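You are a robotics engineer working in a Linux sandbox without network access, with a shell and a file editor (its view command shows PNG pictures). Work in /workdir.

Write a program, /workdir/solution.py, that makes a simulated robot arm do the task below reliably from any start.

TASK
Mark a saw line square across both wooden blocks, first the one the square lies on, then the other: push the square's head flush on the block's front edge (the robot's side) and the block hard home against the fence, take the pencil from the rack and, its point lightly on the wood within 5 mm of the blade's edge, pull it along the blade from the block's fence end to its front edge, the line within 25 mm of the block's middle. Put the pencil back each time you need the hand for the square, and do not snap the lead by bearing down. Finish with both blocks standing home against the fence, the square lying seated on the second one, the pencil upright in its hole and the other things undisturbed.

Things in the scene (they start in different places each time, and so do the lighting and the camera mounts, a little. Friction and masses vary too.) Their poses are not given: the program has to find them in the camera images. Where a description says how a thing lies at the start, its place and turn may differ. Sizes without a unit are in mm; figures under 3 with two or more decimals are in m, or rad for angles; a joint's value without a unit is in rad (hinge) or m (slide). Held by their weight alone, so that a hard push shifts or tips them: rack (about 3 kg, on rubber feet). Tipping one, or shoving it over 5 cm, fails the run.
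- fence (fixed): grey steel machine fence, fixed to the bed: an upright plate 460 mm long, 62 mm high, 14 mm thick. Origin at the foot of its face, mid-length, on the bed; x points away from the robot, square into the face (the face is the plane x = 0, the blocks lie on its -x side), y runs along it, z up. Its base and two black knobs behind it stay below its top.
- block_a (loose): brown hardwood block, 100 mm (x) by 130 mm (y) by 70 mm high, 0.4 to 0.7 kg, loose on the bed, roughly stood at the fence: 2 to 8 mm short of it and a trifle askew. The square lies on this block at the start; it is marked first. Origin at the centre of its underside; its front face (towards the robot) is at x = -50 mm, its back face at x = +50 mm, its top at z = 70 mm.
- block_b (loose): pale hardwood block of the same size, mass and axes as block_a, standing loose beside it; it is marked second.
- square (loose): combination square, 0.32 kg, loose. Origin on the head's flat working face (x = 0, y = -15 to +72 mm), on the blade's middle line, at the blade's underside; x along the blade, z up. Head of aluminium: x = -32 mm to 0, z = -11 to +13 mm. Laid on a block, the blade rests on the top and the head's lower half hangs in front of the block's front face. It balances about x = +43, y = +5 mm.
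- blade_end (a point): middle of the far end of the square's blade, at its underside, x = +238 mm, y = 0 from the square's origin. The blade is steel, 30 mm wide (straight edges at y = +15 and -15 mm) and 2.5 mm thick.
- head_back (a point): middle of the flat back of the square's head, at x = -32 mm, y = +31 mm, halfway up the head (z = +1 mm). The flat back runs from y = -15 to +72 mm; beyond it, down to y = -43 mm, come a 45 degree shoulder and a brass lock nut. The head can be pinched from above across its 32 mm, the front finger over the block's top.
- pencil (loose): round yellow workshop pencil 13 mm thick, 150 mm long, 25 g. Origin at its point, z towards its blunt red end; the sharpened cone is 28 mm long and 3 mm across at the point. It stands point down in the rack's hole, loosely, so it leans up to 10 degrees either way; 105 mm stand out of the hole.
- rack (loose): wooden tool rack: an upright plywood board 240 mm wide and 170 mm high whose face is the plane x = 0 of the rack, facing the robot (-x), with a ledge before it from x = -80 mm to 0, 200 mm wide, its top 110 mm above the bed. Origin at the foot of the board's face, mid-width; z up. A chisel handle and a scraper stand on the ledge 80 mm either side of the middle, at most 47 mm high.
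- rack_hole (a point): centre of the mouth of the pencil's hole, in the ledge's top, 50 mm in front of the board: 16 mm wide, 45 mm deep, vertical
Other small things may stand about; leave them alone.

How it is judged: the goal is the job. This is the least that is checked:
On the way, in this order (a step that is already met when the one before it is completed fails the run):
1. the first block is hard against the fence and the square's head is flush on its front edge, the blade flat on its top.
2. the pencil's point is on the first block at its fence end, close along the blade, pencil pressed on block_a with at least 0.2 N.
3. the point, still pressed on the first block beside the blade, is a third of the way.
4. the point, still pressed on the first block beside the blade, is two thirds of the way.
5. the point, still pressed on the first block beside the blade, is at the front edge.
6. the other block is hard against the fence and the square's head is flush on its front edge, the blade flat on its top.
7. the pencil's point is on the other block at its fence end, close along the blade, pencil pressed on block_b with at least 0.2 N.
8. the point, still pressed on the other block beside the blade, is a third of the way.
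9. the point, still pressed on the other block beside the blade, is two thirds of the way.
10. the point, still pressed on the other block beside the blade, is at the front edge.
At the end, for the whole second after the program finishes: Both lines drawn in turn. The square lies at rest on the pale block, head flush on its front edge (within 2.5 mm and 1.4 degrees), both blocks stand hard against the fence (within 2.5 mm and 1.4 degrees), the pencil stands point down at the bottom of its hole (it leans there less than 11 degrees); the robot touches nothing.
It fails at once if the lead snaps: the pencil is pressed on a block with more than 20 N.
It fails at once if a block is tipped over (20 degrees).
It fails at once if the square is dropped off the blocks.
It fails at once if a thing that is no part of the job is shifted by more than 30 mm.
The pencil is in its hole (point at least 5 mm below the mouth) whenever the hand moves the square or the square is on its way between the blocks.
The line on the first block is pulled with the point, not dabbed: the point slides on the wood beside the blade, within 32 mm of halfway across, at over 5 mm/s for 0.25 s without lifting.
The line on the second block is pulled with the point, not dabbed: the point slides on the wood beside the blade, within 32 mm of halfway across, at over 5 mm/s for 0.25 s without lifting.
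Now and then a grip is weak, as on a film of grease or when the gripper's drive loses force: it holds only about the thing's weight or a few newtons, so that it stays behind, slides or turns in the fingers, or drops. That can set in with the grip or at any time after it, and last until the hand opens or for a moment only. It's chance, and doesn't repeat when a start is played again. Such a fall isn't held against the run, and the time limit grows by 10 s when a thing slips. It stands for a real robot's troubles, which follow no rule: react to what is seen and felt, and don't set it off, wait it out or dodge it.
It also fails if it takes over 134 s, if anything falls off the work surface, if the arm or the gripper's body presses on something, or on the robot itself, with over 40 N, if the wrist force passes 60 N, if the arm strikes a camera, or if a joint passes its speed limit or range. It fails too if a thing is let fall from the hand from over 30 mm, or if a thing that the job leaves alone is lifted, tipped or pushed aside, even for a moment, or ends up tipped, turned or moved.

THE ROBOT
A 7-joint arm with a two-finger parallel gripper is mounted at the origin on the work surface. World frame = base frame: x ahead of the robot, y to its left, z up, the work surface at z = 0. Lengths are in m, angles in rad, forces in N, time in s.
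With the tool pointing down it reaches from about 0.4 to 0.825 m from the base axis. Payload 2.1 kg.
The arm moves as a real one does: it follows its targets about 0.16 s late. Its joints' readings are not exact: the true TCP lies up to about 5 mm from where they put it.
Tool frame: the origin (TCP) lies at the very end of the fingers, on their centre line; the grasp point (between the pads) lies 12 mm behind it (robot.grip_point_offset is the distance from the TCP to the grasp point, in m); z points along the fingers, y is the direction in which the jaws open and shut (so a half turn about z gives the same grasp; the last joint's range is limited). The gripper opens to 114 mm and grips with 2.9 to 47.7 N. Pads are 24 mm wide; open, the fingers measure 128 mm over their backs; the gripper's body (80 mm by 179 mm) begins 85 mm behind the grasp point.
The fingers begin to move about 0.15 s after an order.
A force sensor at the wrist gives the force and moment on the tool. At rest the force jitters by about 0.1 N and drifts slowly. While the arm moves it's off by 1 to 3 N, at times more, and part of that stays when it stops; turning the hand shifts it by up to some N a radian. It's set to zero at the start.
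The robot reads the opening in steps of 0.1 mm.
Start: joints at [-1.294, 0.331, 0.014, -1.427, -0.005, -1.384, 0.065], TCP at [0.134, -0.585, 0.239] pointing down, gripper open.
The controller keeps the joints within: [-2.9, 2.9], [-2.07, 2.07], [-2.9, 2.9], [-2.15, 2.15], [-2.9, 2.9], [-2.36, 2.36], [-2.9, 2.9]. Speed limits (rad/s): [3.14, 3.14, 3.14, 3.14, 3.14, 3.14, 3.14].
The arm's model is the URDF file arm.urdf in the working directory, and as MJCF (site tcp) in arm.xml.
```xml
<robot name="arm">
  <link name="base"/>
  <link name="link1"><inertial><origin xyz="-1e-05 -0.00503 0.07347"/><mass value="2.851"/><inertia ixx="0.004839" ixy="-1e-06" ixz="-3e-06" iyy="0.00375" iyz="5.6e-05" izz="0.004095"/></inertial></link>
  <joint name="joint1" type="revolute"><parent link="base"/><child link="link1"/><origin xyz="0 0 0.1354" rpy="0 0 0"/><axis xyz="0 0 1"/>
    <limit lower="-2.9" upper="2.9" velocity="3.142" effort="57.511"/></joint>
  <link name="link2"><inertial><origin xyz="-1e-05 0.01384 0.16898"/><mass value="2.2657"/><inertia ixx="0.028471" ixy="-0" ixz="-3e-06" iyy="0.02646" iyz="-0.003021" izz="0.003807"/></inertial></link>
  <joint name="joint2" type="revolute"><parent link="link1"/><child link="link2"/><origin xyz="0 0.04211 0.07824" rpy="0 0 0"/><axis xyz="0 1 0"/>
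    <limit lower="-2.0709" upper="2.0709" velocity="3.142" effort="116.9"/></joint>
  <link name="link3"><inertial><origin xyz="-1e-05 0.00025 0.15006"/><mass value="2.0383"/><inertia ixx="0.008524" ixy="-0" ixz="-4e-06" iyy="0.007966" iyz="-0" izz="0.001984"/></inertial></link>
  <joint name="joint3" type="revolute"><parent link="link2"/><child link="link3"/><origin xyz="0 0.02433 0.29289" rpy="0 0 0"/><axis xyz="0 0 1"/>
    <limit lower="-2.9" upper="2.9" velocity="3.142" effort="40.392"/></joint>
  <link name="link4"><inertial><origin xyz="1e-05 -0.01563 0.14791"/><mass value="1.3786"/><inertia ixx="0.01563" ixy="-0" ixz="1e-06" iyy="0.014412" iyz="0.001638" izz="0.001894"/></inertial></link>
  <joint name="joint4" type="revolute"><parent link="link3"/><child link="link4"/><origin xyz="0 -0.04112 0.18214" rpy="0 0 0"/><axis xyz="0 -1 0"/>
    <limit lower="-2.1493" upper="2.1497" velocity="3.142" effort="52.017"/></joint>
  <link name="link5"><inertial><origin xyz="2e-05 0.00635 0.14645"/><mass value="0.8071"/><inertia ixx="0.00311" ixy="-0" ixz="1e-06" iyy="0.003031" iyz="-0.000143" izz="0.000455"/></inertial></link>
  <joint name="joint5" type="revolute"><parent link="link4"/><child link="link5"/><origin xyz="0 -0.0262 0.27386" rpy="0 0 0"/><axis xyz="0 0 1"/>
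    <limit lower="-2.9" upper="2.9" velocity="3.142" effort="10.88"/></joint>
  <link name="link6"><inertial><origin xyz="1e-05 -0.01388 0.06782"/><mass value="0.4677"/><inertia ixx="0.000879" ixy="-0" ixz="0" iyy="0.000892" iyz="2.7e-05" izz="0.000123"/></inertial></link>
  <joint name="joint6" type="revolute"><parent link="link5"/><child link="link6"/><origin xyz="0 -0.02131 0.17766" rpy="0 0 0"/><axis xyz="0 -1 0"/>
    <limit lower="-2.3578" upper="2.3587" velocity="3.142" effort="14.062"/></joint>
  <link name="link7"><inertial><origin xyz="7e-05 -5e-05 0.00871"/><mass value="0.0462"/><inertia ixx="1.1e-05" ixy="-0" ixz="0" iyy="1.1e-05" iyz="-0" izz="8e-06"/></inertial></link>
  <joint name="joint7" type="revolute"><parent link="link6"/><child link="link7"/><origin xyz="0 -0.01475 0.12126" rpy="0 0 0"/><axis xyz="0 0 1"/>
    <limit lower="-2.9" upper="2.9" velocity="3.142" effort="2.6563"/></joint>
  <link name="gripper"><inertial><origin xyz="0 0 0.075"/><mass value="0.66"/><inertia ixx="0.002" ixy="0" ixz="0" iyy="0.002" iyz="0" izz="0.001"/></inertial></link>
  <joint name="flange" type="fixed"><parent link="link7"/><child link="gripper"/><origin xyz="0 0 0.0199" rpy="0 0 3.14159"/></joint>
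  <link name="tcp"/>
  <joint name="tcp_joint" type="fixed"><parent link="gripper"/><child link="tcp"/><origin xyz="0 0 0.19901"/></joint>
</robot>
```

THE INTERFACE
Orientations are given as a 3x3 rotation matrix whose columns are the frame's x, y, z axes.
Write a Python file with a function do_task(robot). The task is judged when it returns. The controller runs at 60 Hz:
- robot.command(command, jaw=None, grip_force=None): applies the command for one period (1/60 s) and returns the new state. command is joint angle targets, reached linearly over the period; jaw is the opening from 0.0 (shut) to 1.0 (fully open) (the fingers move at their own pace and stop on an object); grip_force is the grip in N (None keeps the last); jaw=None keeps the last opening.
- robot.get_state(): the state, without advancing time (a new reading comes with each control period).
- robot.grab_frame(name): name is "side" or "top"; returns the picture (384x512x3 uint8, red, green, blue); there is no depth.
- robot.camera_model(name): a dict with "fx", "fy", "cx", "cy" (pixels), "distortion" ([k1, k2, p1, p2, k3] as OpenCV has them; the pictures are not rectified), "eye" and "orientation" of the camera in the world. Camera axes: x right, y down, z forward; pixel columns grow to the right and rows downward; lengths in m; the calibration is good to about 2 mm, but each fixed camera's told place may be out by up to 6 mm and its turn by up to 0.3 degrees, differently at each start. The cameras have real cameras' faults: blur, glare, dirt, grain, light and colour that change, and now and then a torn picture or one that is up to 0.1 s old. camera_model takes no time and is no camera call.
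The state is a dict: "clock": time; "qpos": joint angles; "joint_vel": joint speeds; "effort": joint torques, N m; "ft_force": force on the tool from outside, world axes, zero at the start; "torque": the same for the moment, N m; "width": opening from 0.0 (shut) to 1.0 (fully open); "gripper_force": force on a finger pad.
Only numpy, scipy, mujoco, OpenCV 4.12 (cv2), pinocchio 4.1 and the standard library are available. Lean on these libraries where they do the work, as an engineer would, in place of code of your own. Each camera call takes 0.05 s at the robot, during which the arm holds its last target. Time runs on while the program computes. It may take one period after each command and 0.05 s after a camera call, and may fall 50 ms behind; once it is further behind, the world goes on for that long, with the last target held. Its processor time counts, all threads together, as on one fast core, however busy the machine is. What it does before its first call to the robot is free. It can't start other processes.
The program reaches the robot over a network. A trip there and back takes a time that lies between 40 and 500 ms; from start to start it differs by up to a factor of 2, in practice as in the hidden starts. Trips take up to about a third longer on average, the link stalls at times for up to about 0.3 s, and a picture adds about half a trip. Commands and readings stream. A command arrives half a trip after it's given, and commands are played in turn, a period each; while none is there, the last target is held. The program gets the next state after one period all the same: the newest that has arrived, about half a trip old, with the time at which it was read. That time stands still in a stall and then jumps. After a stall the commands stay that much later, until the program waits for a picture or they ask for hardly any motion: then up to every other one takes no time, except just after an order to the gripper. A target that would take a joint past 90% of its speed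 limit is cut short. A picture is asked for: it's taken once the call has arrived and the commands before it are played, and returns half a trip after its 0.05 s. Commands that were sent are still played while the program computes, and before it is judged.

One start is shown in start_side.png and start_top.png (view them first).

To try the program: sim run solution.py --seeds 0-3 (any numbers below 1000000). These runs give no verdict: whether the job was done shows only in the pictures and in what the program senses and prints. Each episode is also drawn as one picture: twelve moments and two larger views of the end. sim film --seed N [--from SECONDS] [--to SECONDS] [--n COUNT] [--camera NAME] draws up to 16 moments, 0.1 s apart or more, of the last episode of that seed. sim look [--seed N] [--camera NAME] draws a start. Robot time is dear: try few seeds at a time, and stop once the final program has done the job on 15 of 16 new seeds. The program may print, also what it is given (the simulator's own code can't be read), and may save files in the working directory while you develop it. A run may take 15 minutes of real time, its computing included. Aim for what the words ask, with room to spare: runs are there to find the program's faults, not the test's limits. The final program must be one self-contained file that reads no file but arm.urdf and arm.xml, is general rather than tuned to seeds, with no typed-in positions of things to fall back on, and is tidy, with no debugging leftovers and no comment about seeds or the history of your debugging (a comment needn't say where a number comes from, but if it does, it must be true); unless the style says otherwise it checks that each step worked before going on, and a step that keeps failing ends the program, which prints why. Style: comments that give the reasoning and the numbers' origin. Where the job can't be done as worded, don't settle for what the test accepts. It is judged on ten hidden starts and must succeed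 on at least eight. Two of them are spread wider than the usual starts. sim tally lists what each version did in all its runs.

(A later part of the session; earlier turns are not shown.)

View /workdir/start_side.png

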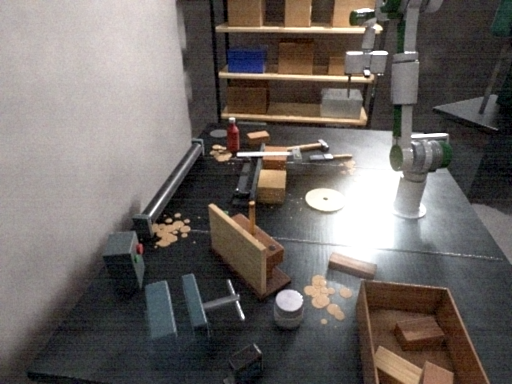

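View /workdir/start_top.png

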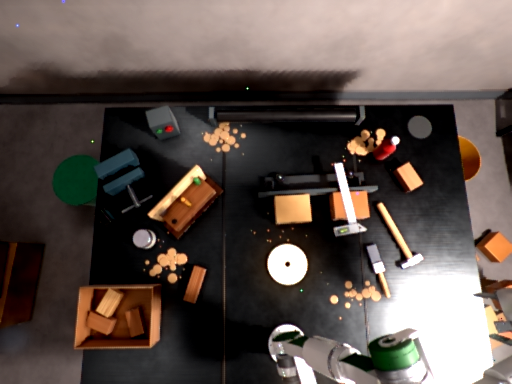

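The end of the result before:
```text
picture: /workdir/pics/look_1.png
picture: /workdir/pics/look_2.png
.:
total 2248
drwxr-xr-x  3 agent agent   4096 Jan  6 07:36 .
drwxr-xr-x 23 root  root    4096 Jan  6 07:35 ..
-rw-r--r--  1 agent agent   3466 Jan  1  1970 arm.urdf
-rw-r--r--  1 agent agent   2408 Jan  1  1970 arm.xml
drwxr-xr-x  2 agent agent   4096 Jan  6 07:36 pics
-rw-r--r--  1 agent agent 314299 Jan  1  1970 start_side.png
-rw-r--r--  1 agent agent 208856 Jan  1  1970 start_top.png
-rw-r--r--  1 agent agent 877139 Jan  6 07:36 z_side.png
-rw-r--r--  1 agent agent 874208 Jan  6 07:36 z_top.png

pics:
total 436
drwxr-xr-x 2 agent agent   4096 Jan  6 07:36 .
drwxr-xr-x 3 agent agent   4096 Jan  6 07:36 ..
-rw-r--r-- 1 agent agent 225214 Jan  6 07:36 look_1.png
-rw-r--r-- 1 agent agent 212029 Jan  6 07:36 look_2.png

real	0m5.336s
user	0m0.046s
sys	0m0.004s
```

```bash
cd /workdir; mkdir -p looks data; for s in $(seq 0 11); do for c in top side; do p=$(sim look --seed $s --camera $c | awk '{print $2}'); cp $p looks/${c}_$s.png; done; done; python -c "
import cv2,numpy as np
for c in ['top','side']:
    ims=[cv2.imread(f'looks/{c}_{s}.png') for s in range(12)]
    print(ims[0].shape)
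    cv2.imwrite(f'm_{c}.png',np.vstack([np.hstack(ims[i:i+4]) for i in range(0,12,4)]))
"
```

View /workdir/m_top.png

View /workdir/m_side.png

```text
(384, 512, 3)
(384, 512, 3)
```

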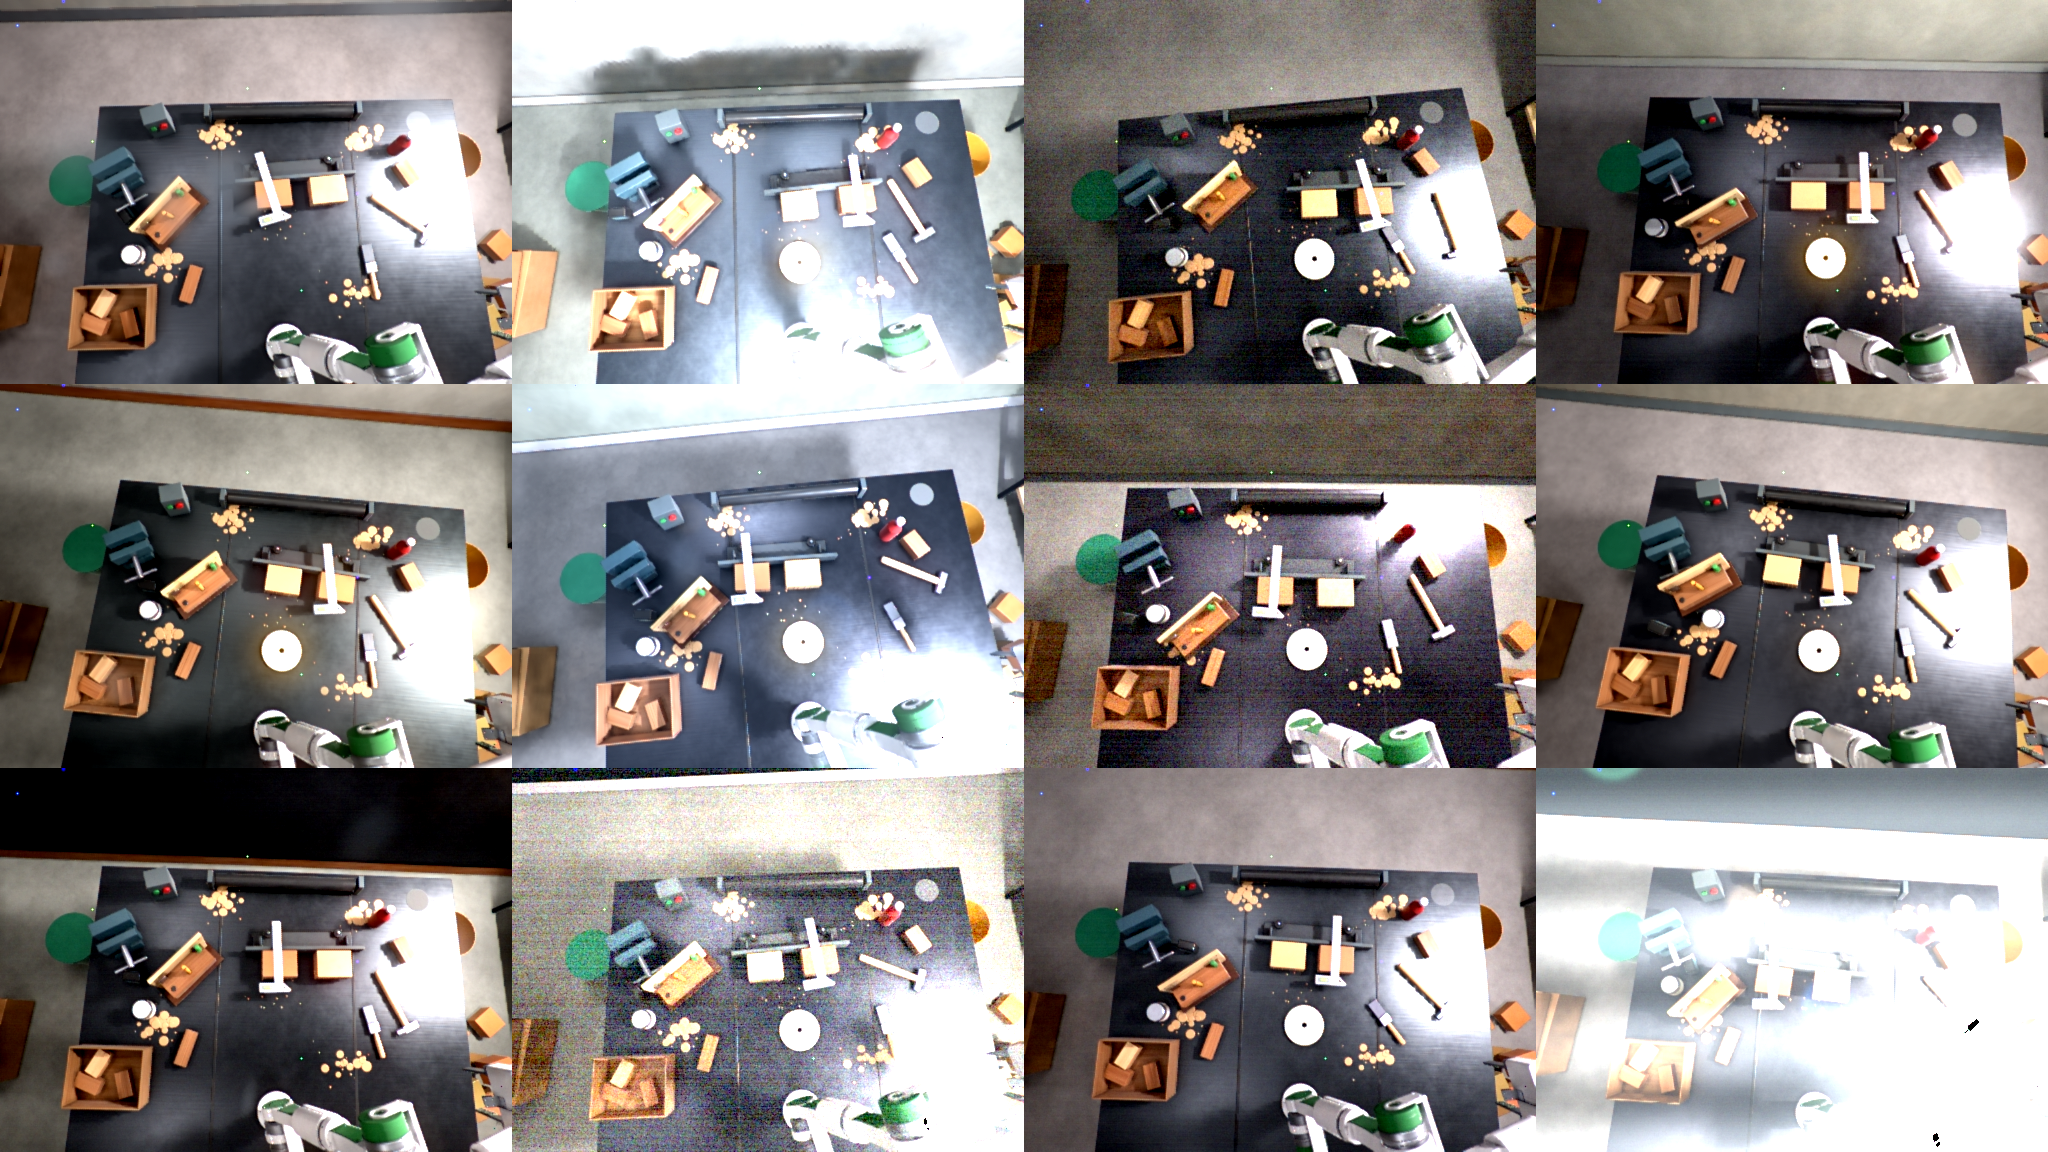

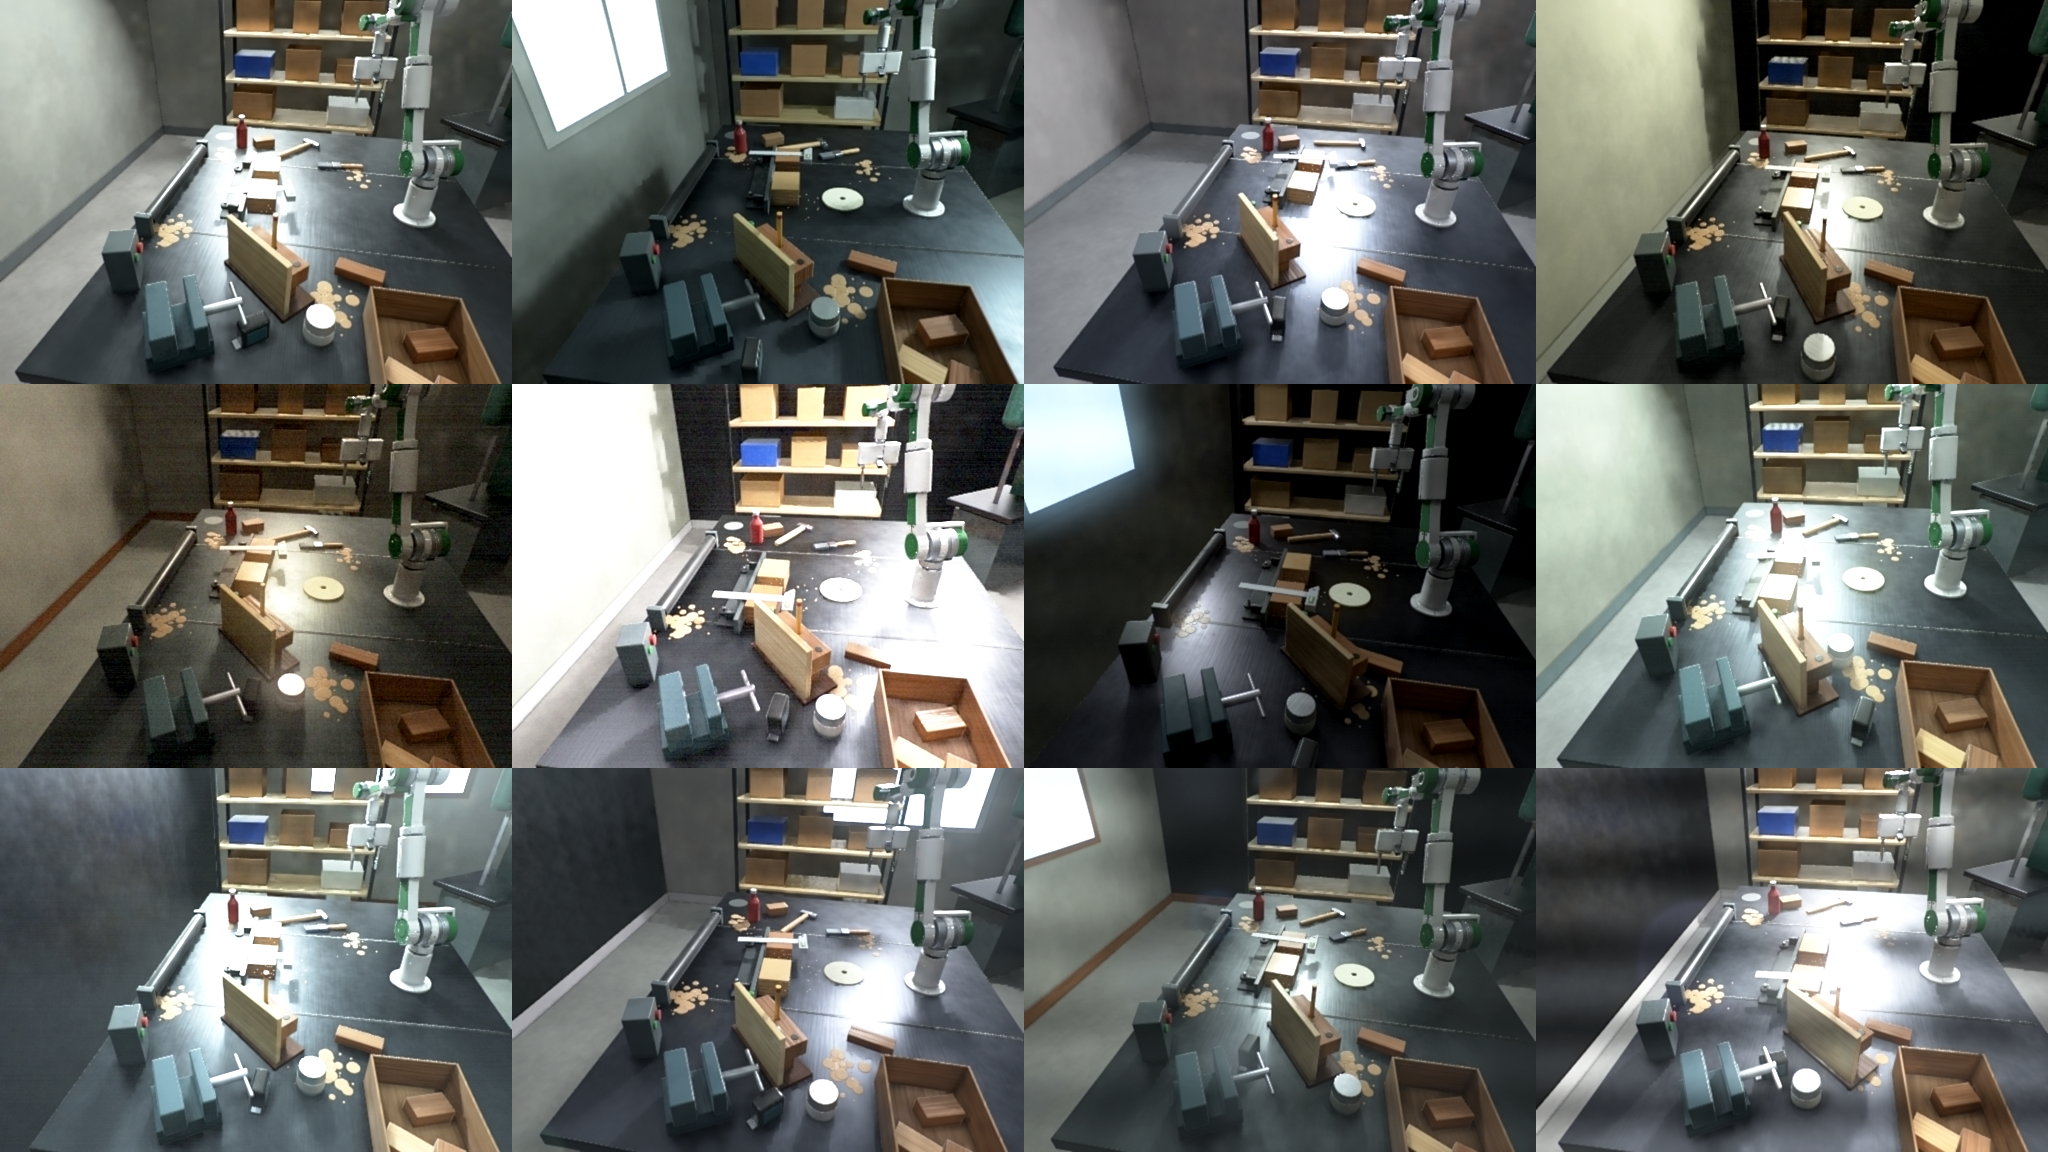

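```bash
cd /workdir; cat > cap.py <<'E'
import numpy as np, pickle, time, os
def do_task(robot):
    out={'cam':{n:robot.camera_model(n) for n in('top','side')},'top':[],'side':[],'t':[]}
    s=robot.get_state(); q=np.array(s['qpos'])
    for i in range(3):
        for n in('top','side'):
            out[n].append(robot.grab_frame(n)); out['t'].append(robot.get_state()['clock'])
    print(np.round(out['t'],2))
    key=int(abs(out['cam']['top']['eye'][0])*1e7)
    pickle.dump(out,open(f'data/cap_{time.time():.0f}_{key}.pkl','wb'))
    print(key,{n:{k:np.round(v,4).tolist() for k,v in c.items()} for n,c in out['cam'].items()}, s)
E
time sim run cap.py --seeds 0-1; ls data
```

```text
seed 0: ran (3.94 s)
  peaks (forces smoothed over 0.04 s; joint_speed as a share of its limit): {'wrist_N': 0.16, 'joint_speed': 0.0}
  printed:
    [0.27 0.73 1.19 1.61 2.06 2.52]
    3152981 {'top': {'fx': 313.448, 'fy': 313.032, 'cx': 255.484, 'cy': 190.444, 'distortion': [-0.0513, 0.063, -0.0003, 0.0013, -0.0217], 'eye': [0.3153, 0.098, 1.2083], 'orientation': [[-0.0256, -0.9778, 0.208], [-0.9997, 0.0255, -0.0031], [-0.0022, -0.208, -0.9781]]}, 'side': {'fx': 338.624, 'fy': 338.624, 'cx': 255.5, 'cy': 191.5, 'distortion': [-0.05, 0.06, 0.0, 0.0, 0.0], 'eye': [0.3947, 1.0616, 0.6852], 'orientation': [[-0.9847, -0.1048, 0.1393], [-0.1735, 0.5109, -0.842], [0.017, -0.8532, -0.5213]]}} {'clock': 0.0, 'qpos': array([-1.29469369,  0.33474451,  0.01726293, -1.43145065, -0.00445884,
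           -1.38356937,  0.06643035]), 'joint_vel': array([-0.0018762 ,  0.00325696, -0.0006916 , -0.00384078,  0.00295465,
           -0.00041272,  0.00023705]), 'effort': array([  0.06079997, -19.20769854,  -0.88576009,  10.01302801,
            -0.61935652,  -0.30371579,   0.0544226 ]), 'ft_force': array([0., 0., 0.]), 'torque': array([-0.00256587, -0.0016597 , -0.00385948]), 'gripper_force': 0.0, 'width': 1.0001144970935354}
seed 1: ran (4.99 s)
  peaks (forces smoothed over 0.04 s; joint_speed as a share of its limit): {'wrist_N': 0.16, 'joint_speed': 0.0}
  printed:
    [0.42 1.02 1.67 2.27 2.92 3.5 ]
    2977921 {'top': {'fx': 313.448, 'fy': 313.032, 'cx': 255.484, 'cy': 190.444, 'distortion': [-0.0513, 0.063, -0.0003, 0.0013, -0.0217], 'eye': [0.2978, 0.1086, 1.2293], 'orientation': [[-0.0401, -0.9756, 0.2158], [-0.9992, 0.0412, 0.0007], [-0.0096, -0.2155, -0.9764]]}, 'side': {'fx': 338.624, 'fy': 338.624, 'cx': 255.5, 'cy': 191.5, 'distortion': [-0.05, 0.06, 0.0, 0.0, 0.0], 'eye': [0.3943, 1.0759, 0.6996], 'orientation': [[-0.9889, -0.0621, 0.1351], [-0.1475, 0.525, -0.8382], [-0.0189, -0.8488, -0.5283]]}} {'clock': 0.0, 'qpos': array([-1.29467836,  0.33475856,  0.01724154, -1.43146592, -0.00445451,
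           -1.38352881,  0.06640005]), 'joint_vel': array([-0.00173561,  0.00361402,  0.00114272, -0.00300903,  0.00307534,
           -0.00114251,  0.00051249]), 'effort': array([  0.06660916, -19.16447266,  -0.86497984,  10.06448359,
            -0.58085145,  -0.28711402,   0.05374579]), 'ft_force': array([0., 0., 0.]), 'torque': array([ 0.00380857, -0.00871384,  0.00257808]), 'gripper_force': 0.0, 'width': 1.0001144970935354}
2 run
cap_1799221249_3152981.pkl
cap_1799221250_2977921.pkl

real	0m10.545s
user	0m0.057s
sys	0m0.017s
```

```bash
cd /workdir; sed -i 's/range(3)/range(2)/; s/^    print(key,.*/    print(key)/' cap.py; sim run cap.py --seeds 2-19 > cap.log; grep -v -e peaks -e printed cap.log | head -60; python - <<'E'
import re,glob,os
txt=open('cap.log').read()
m={0:'3152981',1:'2977921'}
for s,k in re.findall(r'seed (\d+):.*?\]\n\s+(\d+)',txt,re.S): m[int(s)]=k
for s,k in m.items():
    os.rename(glob.glob(f'data/cap_*_{k}.pkl')[0],f'data/s{s}.pkl')
E
ls data
```

```text
seed 2: ran (3.29 s)
    [0.33 0.83 1.32 1.83]
    3092215
seed 3: ran (2.93 s)
    [0.28 0.7  1.1  1.51]
    3222512
seed 4: ran (3.99 s)
    [0.45 1.12 1.81 2.48]
    2988482
seed 5: ran (3.18 s)
    [0.3  0.81 1.25 1.73]
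    3077454
seed 6: ran (3.24 s)
    [0.33 0.81 1.32 1.8 ]
    3349120
seed 7: ran (3.31 s, 0.06 s of it while the program computed)
    [0.38 0.88 1.27 1.84]
    2945884
seed 8: ran (2.93 s)
    [0.28 0.72 1.11 1.5 ]
    3297450
seed 9: ran (3.21 s)
    [0.34 0.8  1.29 1.76]
    3081580
seed 10: ran (2.94 s)
    [0.28 0.67 1.15 1.53]
    3345988
seed 11: ran (3.18 s)
    [0.33 0.79 1.25 1.75]
    3047537
seed 12: ran (3.6 s)
    [0.38 0.98 1.55 2.13]
    3173800
seed 13: ran (3.69 s)
    [0.42 1.04 1.62 2.2 ]
    3320794
seed 14: ran (3.58 s)
    [0.39 1.   1.52 2.1 ]
    3289469
seed 15: ran (2.93 s)
    [0.29 0.69 1.1  1.5 ]
    3052108
seed 16: ran (3.73 s)
    [0.42 1.05 1.58 2.25]
    3087019
seed 17: ran (3.07 s)
    [0.3  0.77 1.2  1.65]
    3358042
seed 18: ran (2.86 s)
    [0.29 0.68 1.06 1.46]
    3184468
seed 19: ran (3.59 s)
    [0.42 0.98 1.56 2.13]
    3313650
18 run
s0.pkl
s1.pkl
s10.pkl
s11.pkl
s12.pkl
s13.pkl
s14.pkl
s15.pkl
s16.pkl
s17.pkl
s18.pkl
s19.pkl
s2.pkl
s3.pkl
s4.pkl
s5.pkl
s6.pkl
s7.pkl
s8.pkl
s9.pkl
```

```bash
cd /workdir; cat > rect.py <<'E'
import cv2,numpy as np,pickle
def rectify(cam,im,z,x0,x1,y0,y1,res):
    xs=np.arange(x1,x0,-res); ys=np.arange(y1,y0,-res)
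    X,Y=np.meshgrid(xs,ys,indexing='ij')
    P=np.stack([X,Y,np.full_like(X,z)],-1).reshape(-1,3)
    R=np.array(cam['orientation']); pc=(P-np.array(cam['eye']))@R
    K=np.array([[cam['fx'],0,cam['cx']],[0,cam['fy'],cam['cy']],[0,0,1]])
    uv=cv2.projectPoints(pc,np.zeros(3),np.zeros(3),K,np.array(cam['distortion']))[0].reshape(*X.shape,2).astype(np.float32)
    return cv2.remap(im,uv[...,0],uv[...,1],cv2.INTER_CUBIC)
if __name__=='__main__':
    ims=[]
    for s in range(20):
        d=pickle.load(open(f'data/s{s}.pkl','rb'))
        ims.append(rectify(d['cam']['top'],d['top'][0],0.07,0.3,0.85,-0.4,0.65,0.002)[...,::-1])
    cv2.imwrite('m.png',np.vstack([np.hstack(ims[i:i+4]) for i in range(0,20,4)]))
E
python rect.py
```

View /workdir/m.png

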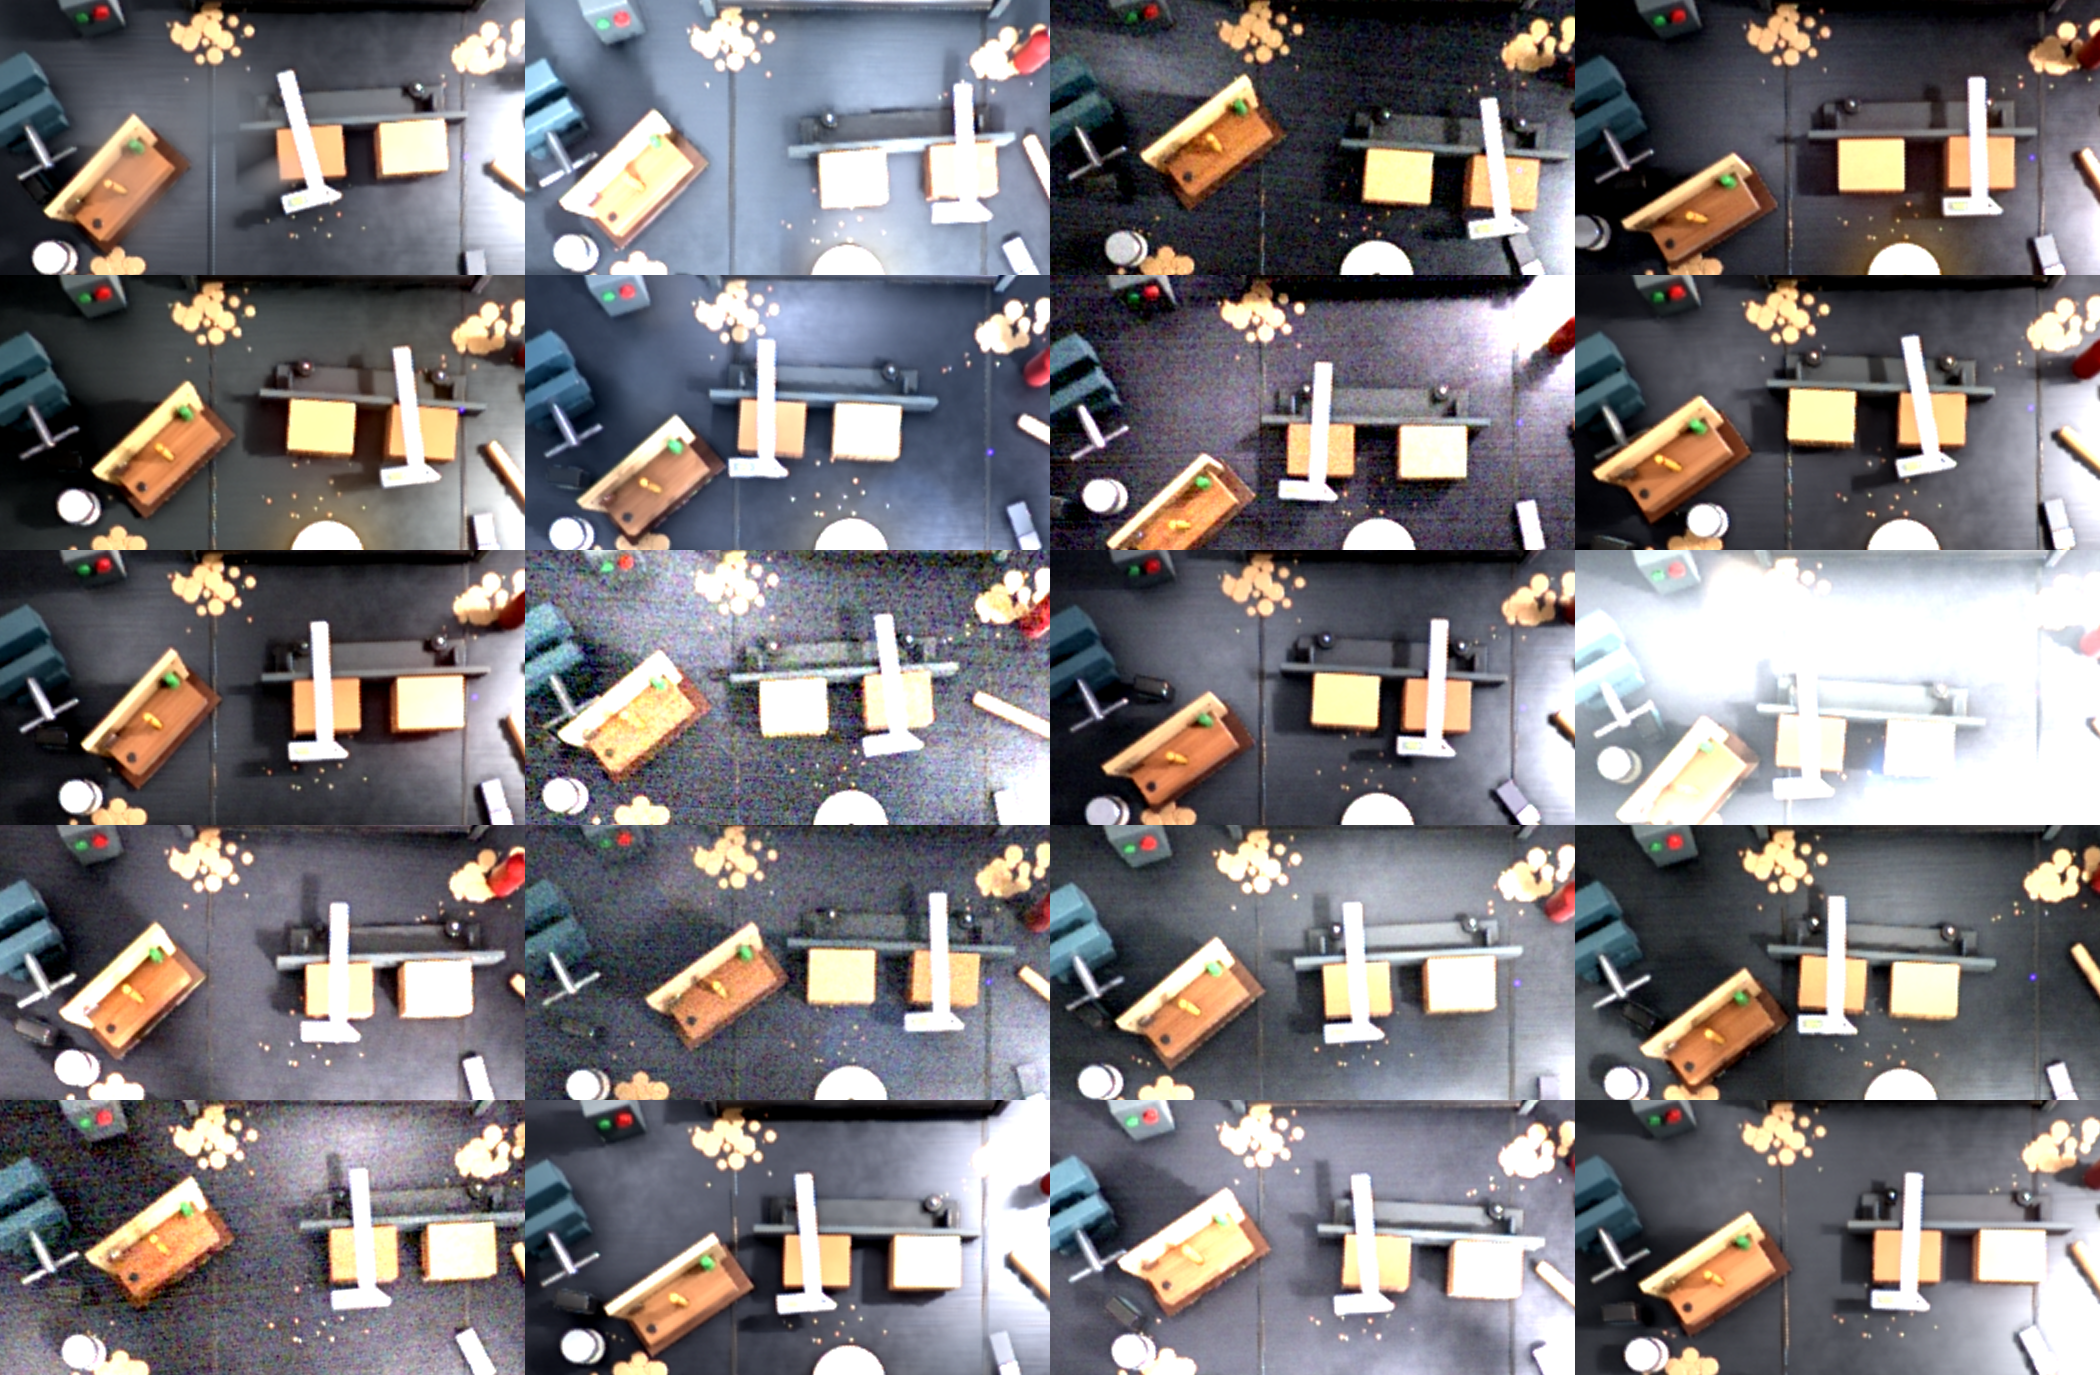

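```bash
cd /workdir; python - <<'E'
from rect import *
ims=[];im2=[]
for s in range(20):
    d=pickle.load(open(f'data/s{s}.pkl','rb'))
    ims.append(rectify(d['cam']['top'],d['top'][0],0.11,0.27,0.69,0.2,0.62,0.001)[:420,:420,::-1])
    im2.append(cv2.resize(d['side'][0][180:320,190:330,::-1],None,fx=3,fy=3,interpolation=cv2.INTER_CUBIC))
cv2.imwrite('m.png',np.vstack([np.hstack(ims[i:i+5]) for i in range(0,20,5)]))
cv2.imwrite('m2.png',np.vstack([np.hstack(im2[i:i+5]) for i in range(0,20,5)]))
E
```

View /workdir/m.png

View /workdir/m2.png

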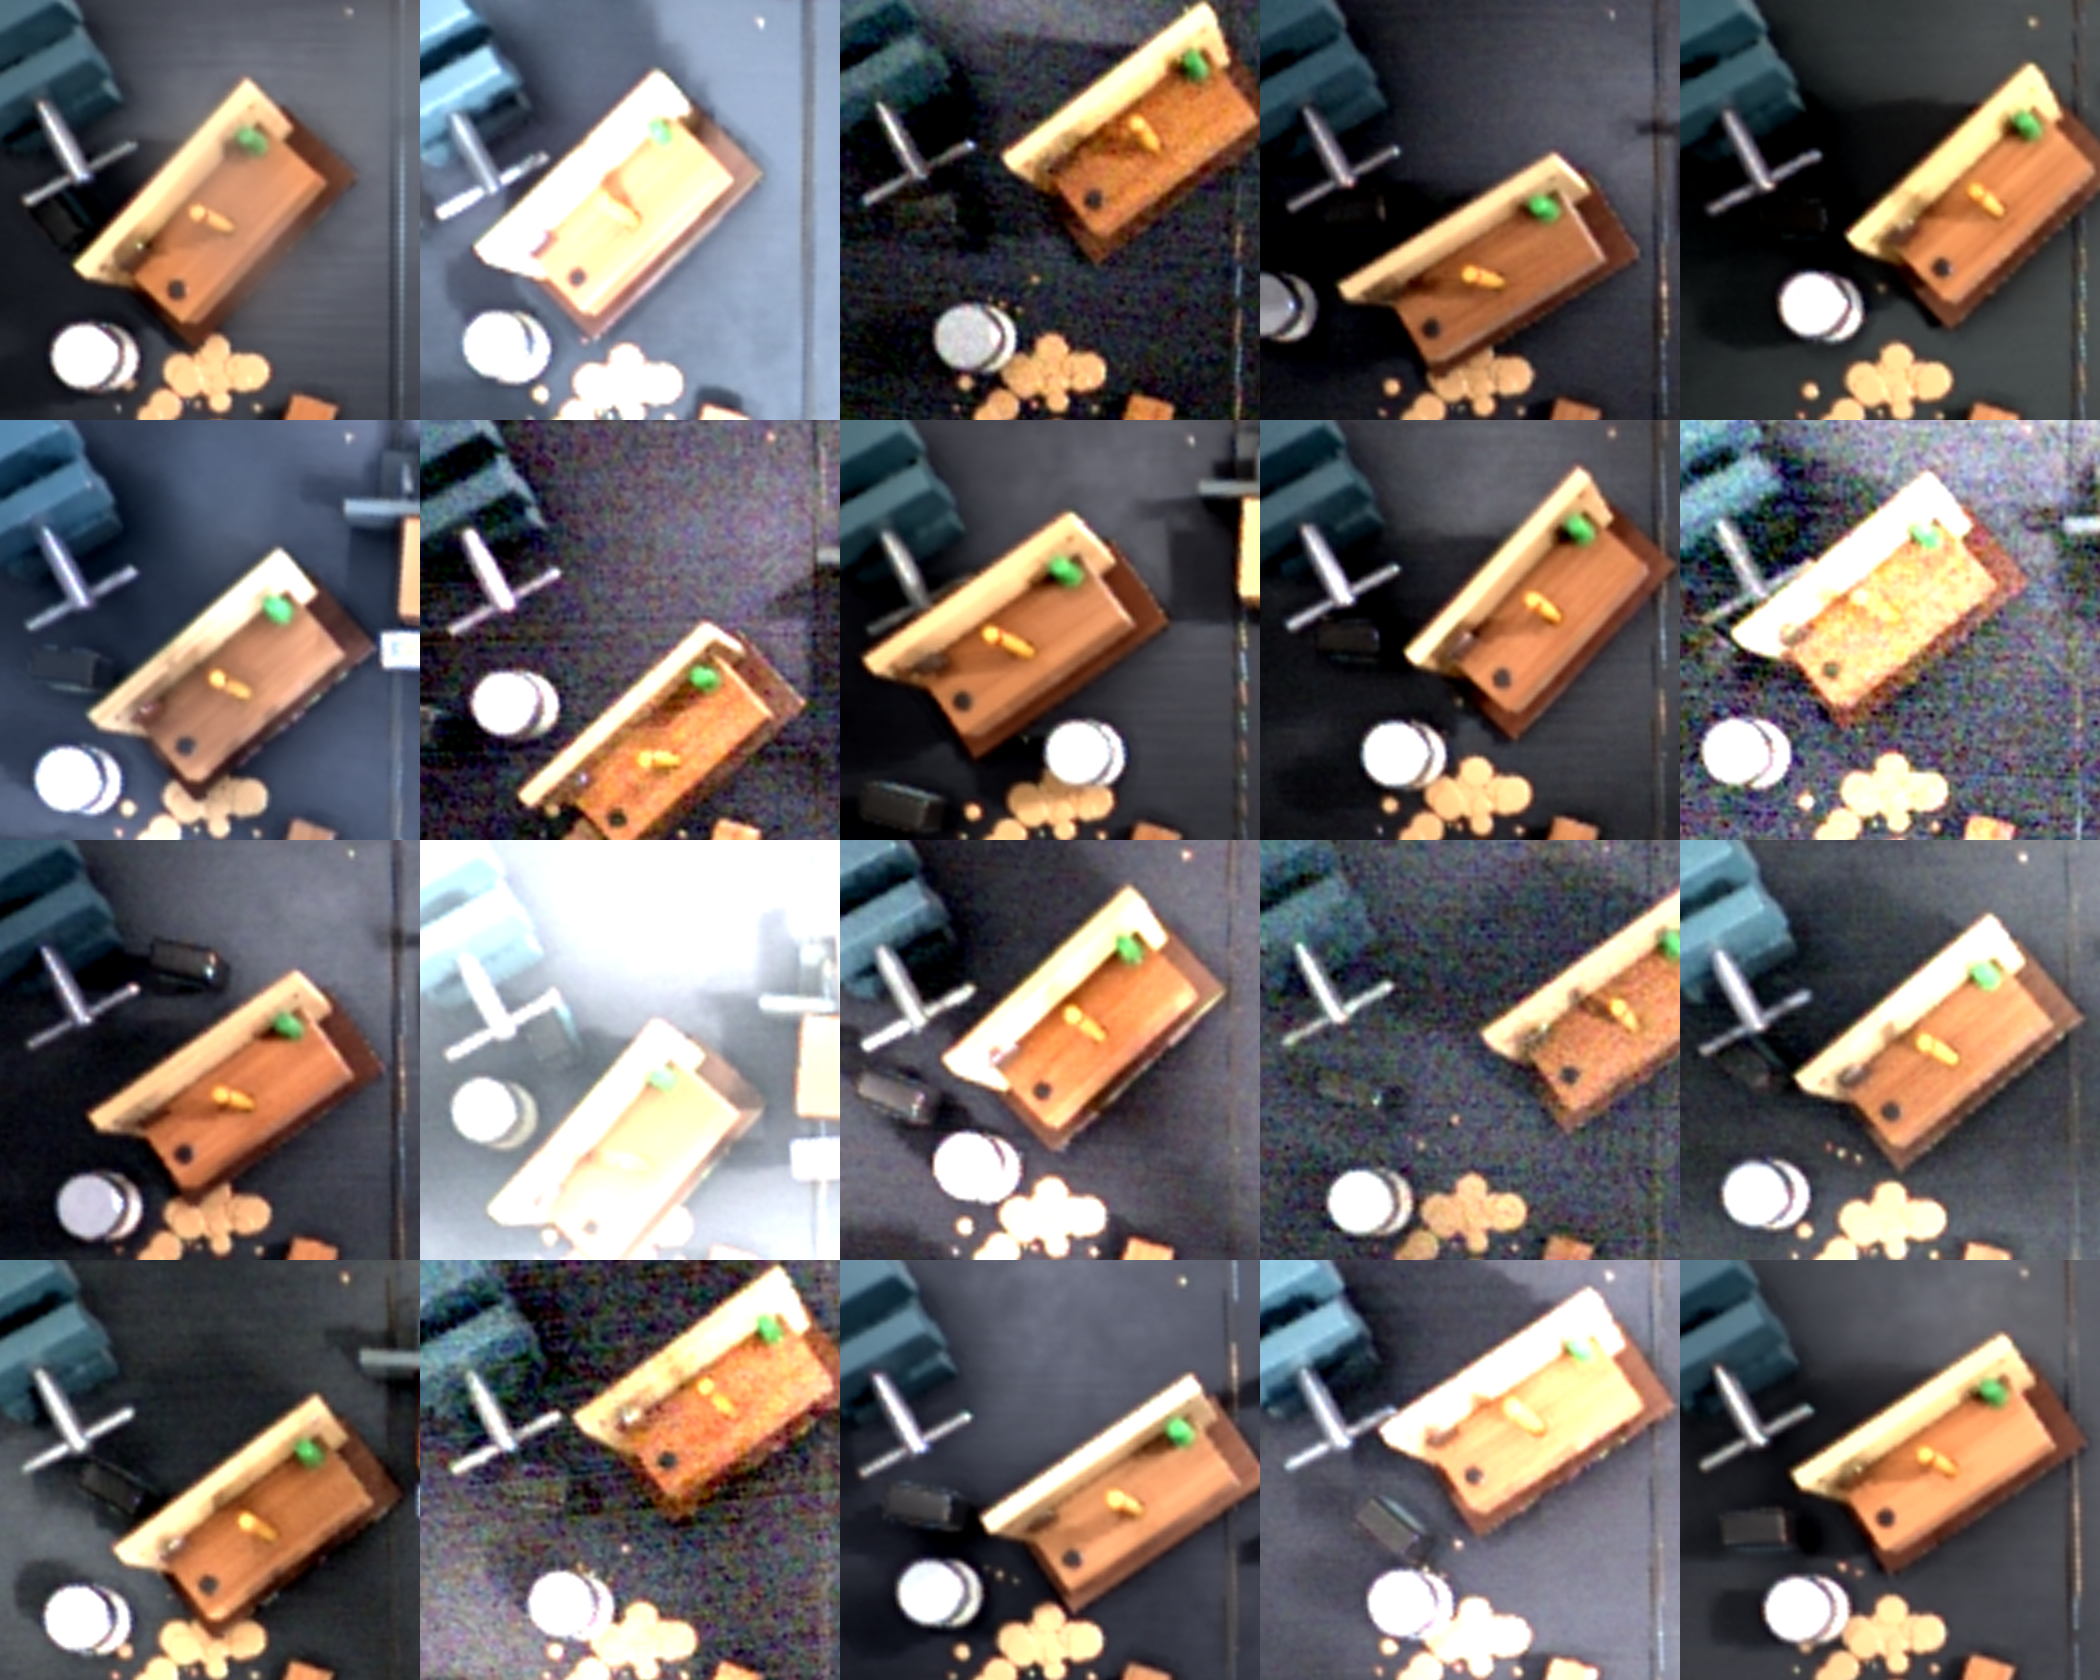

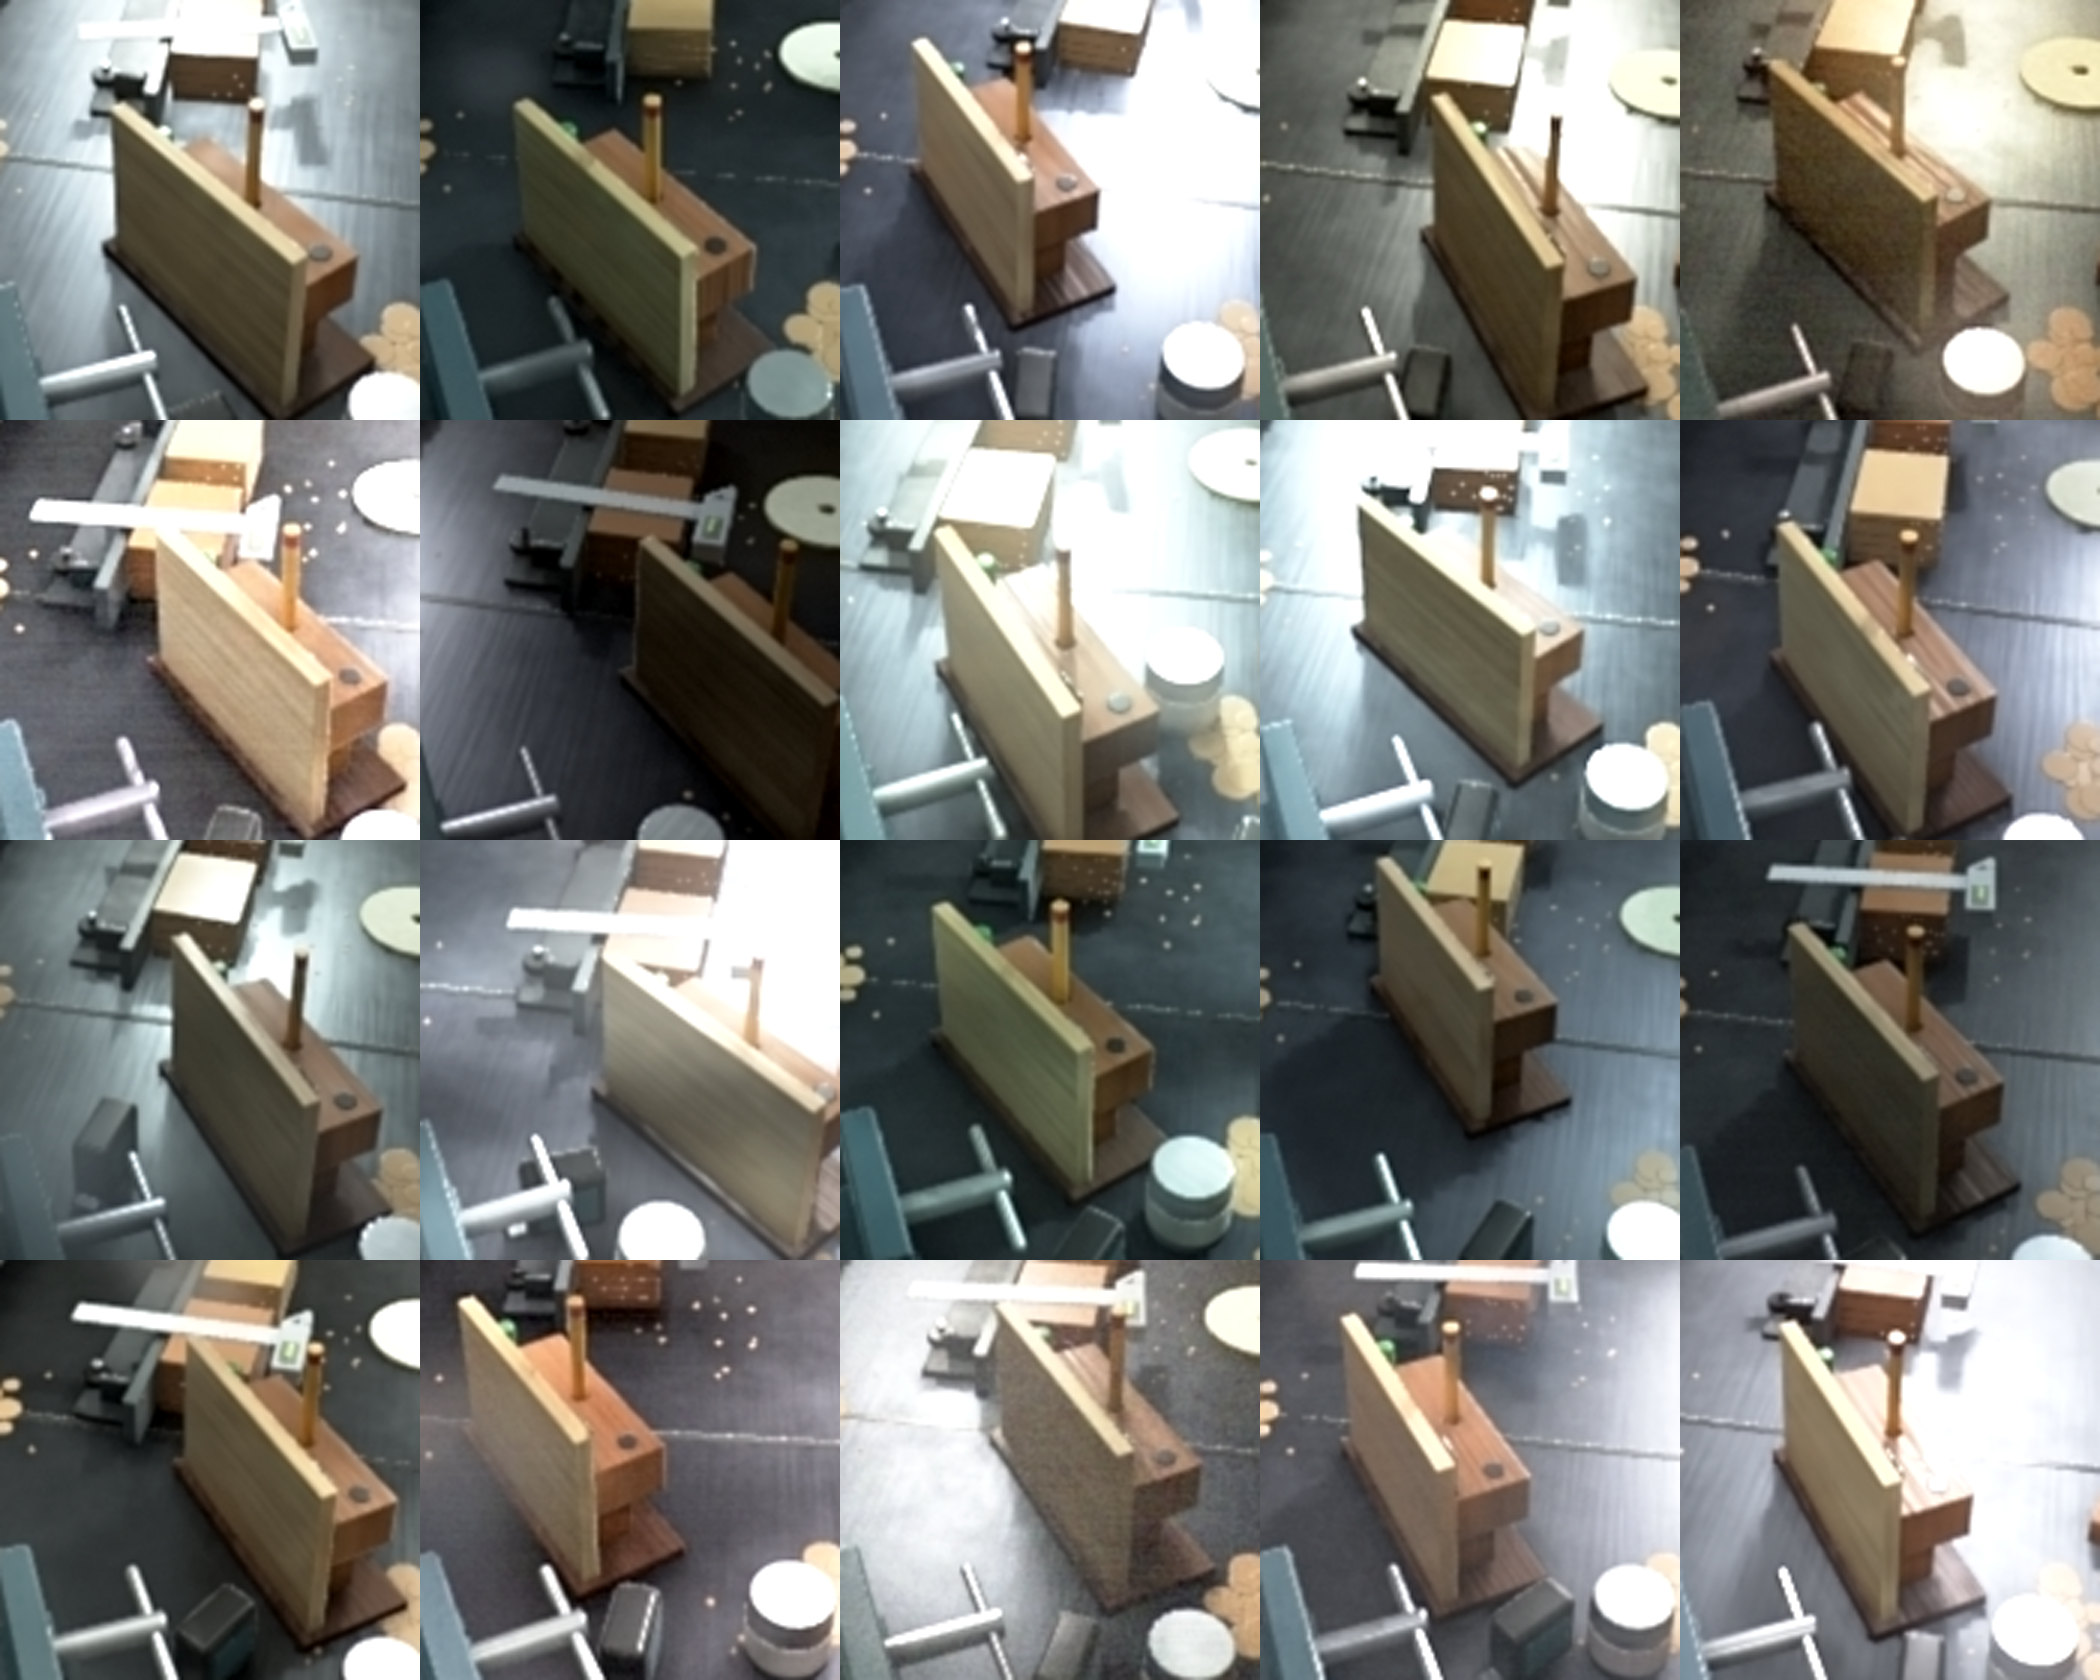

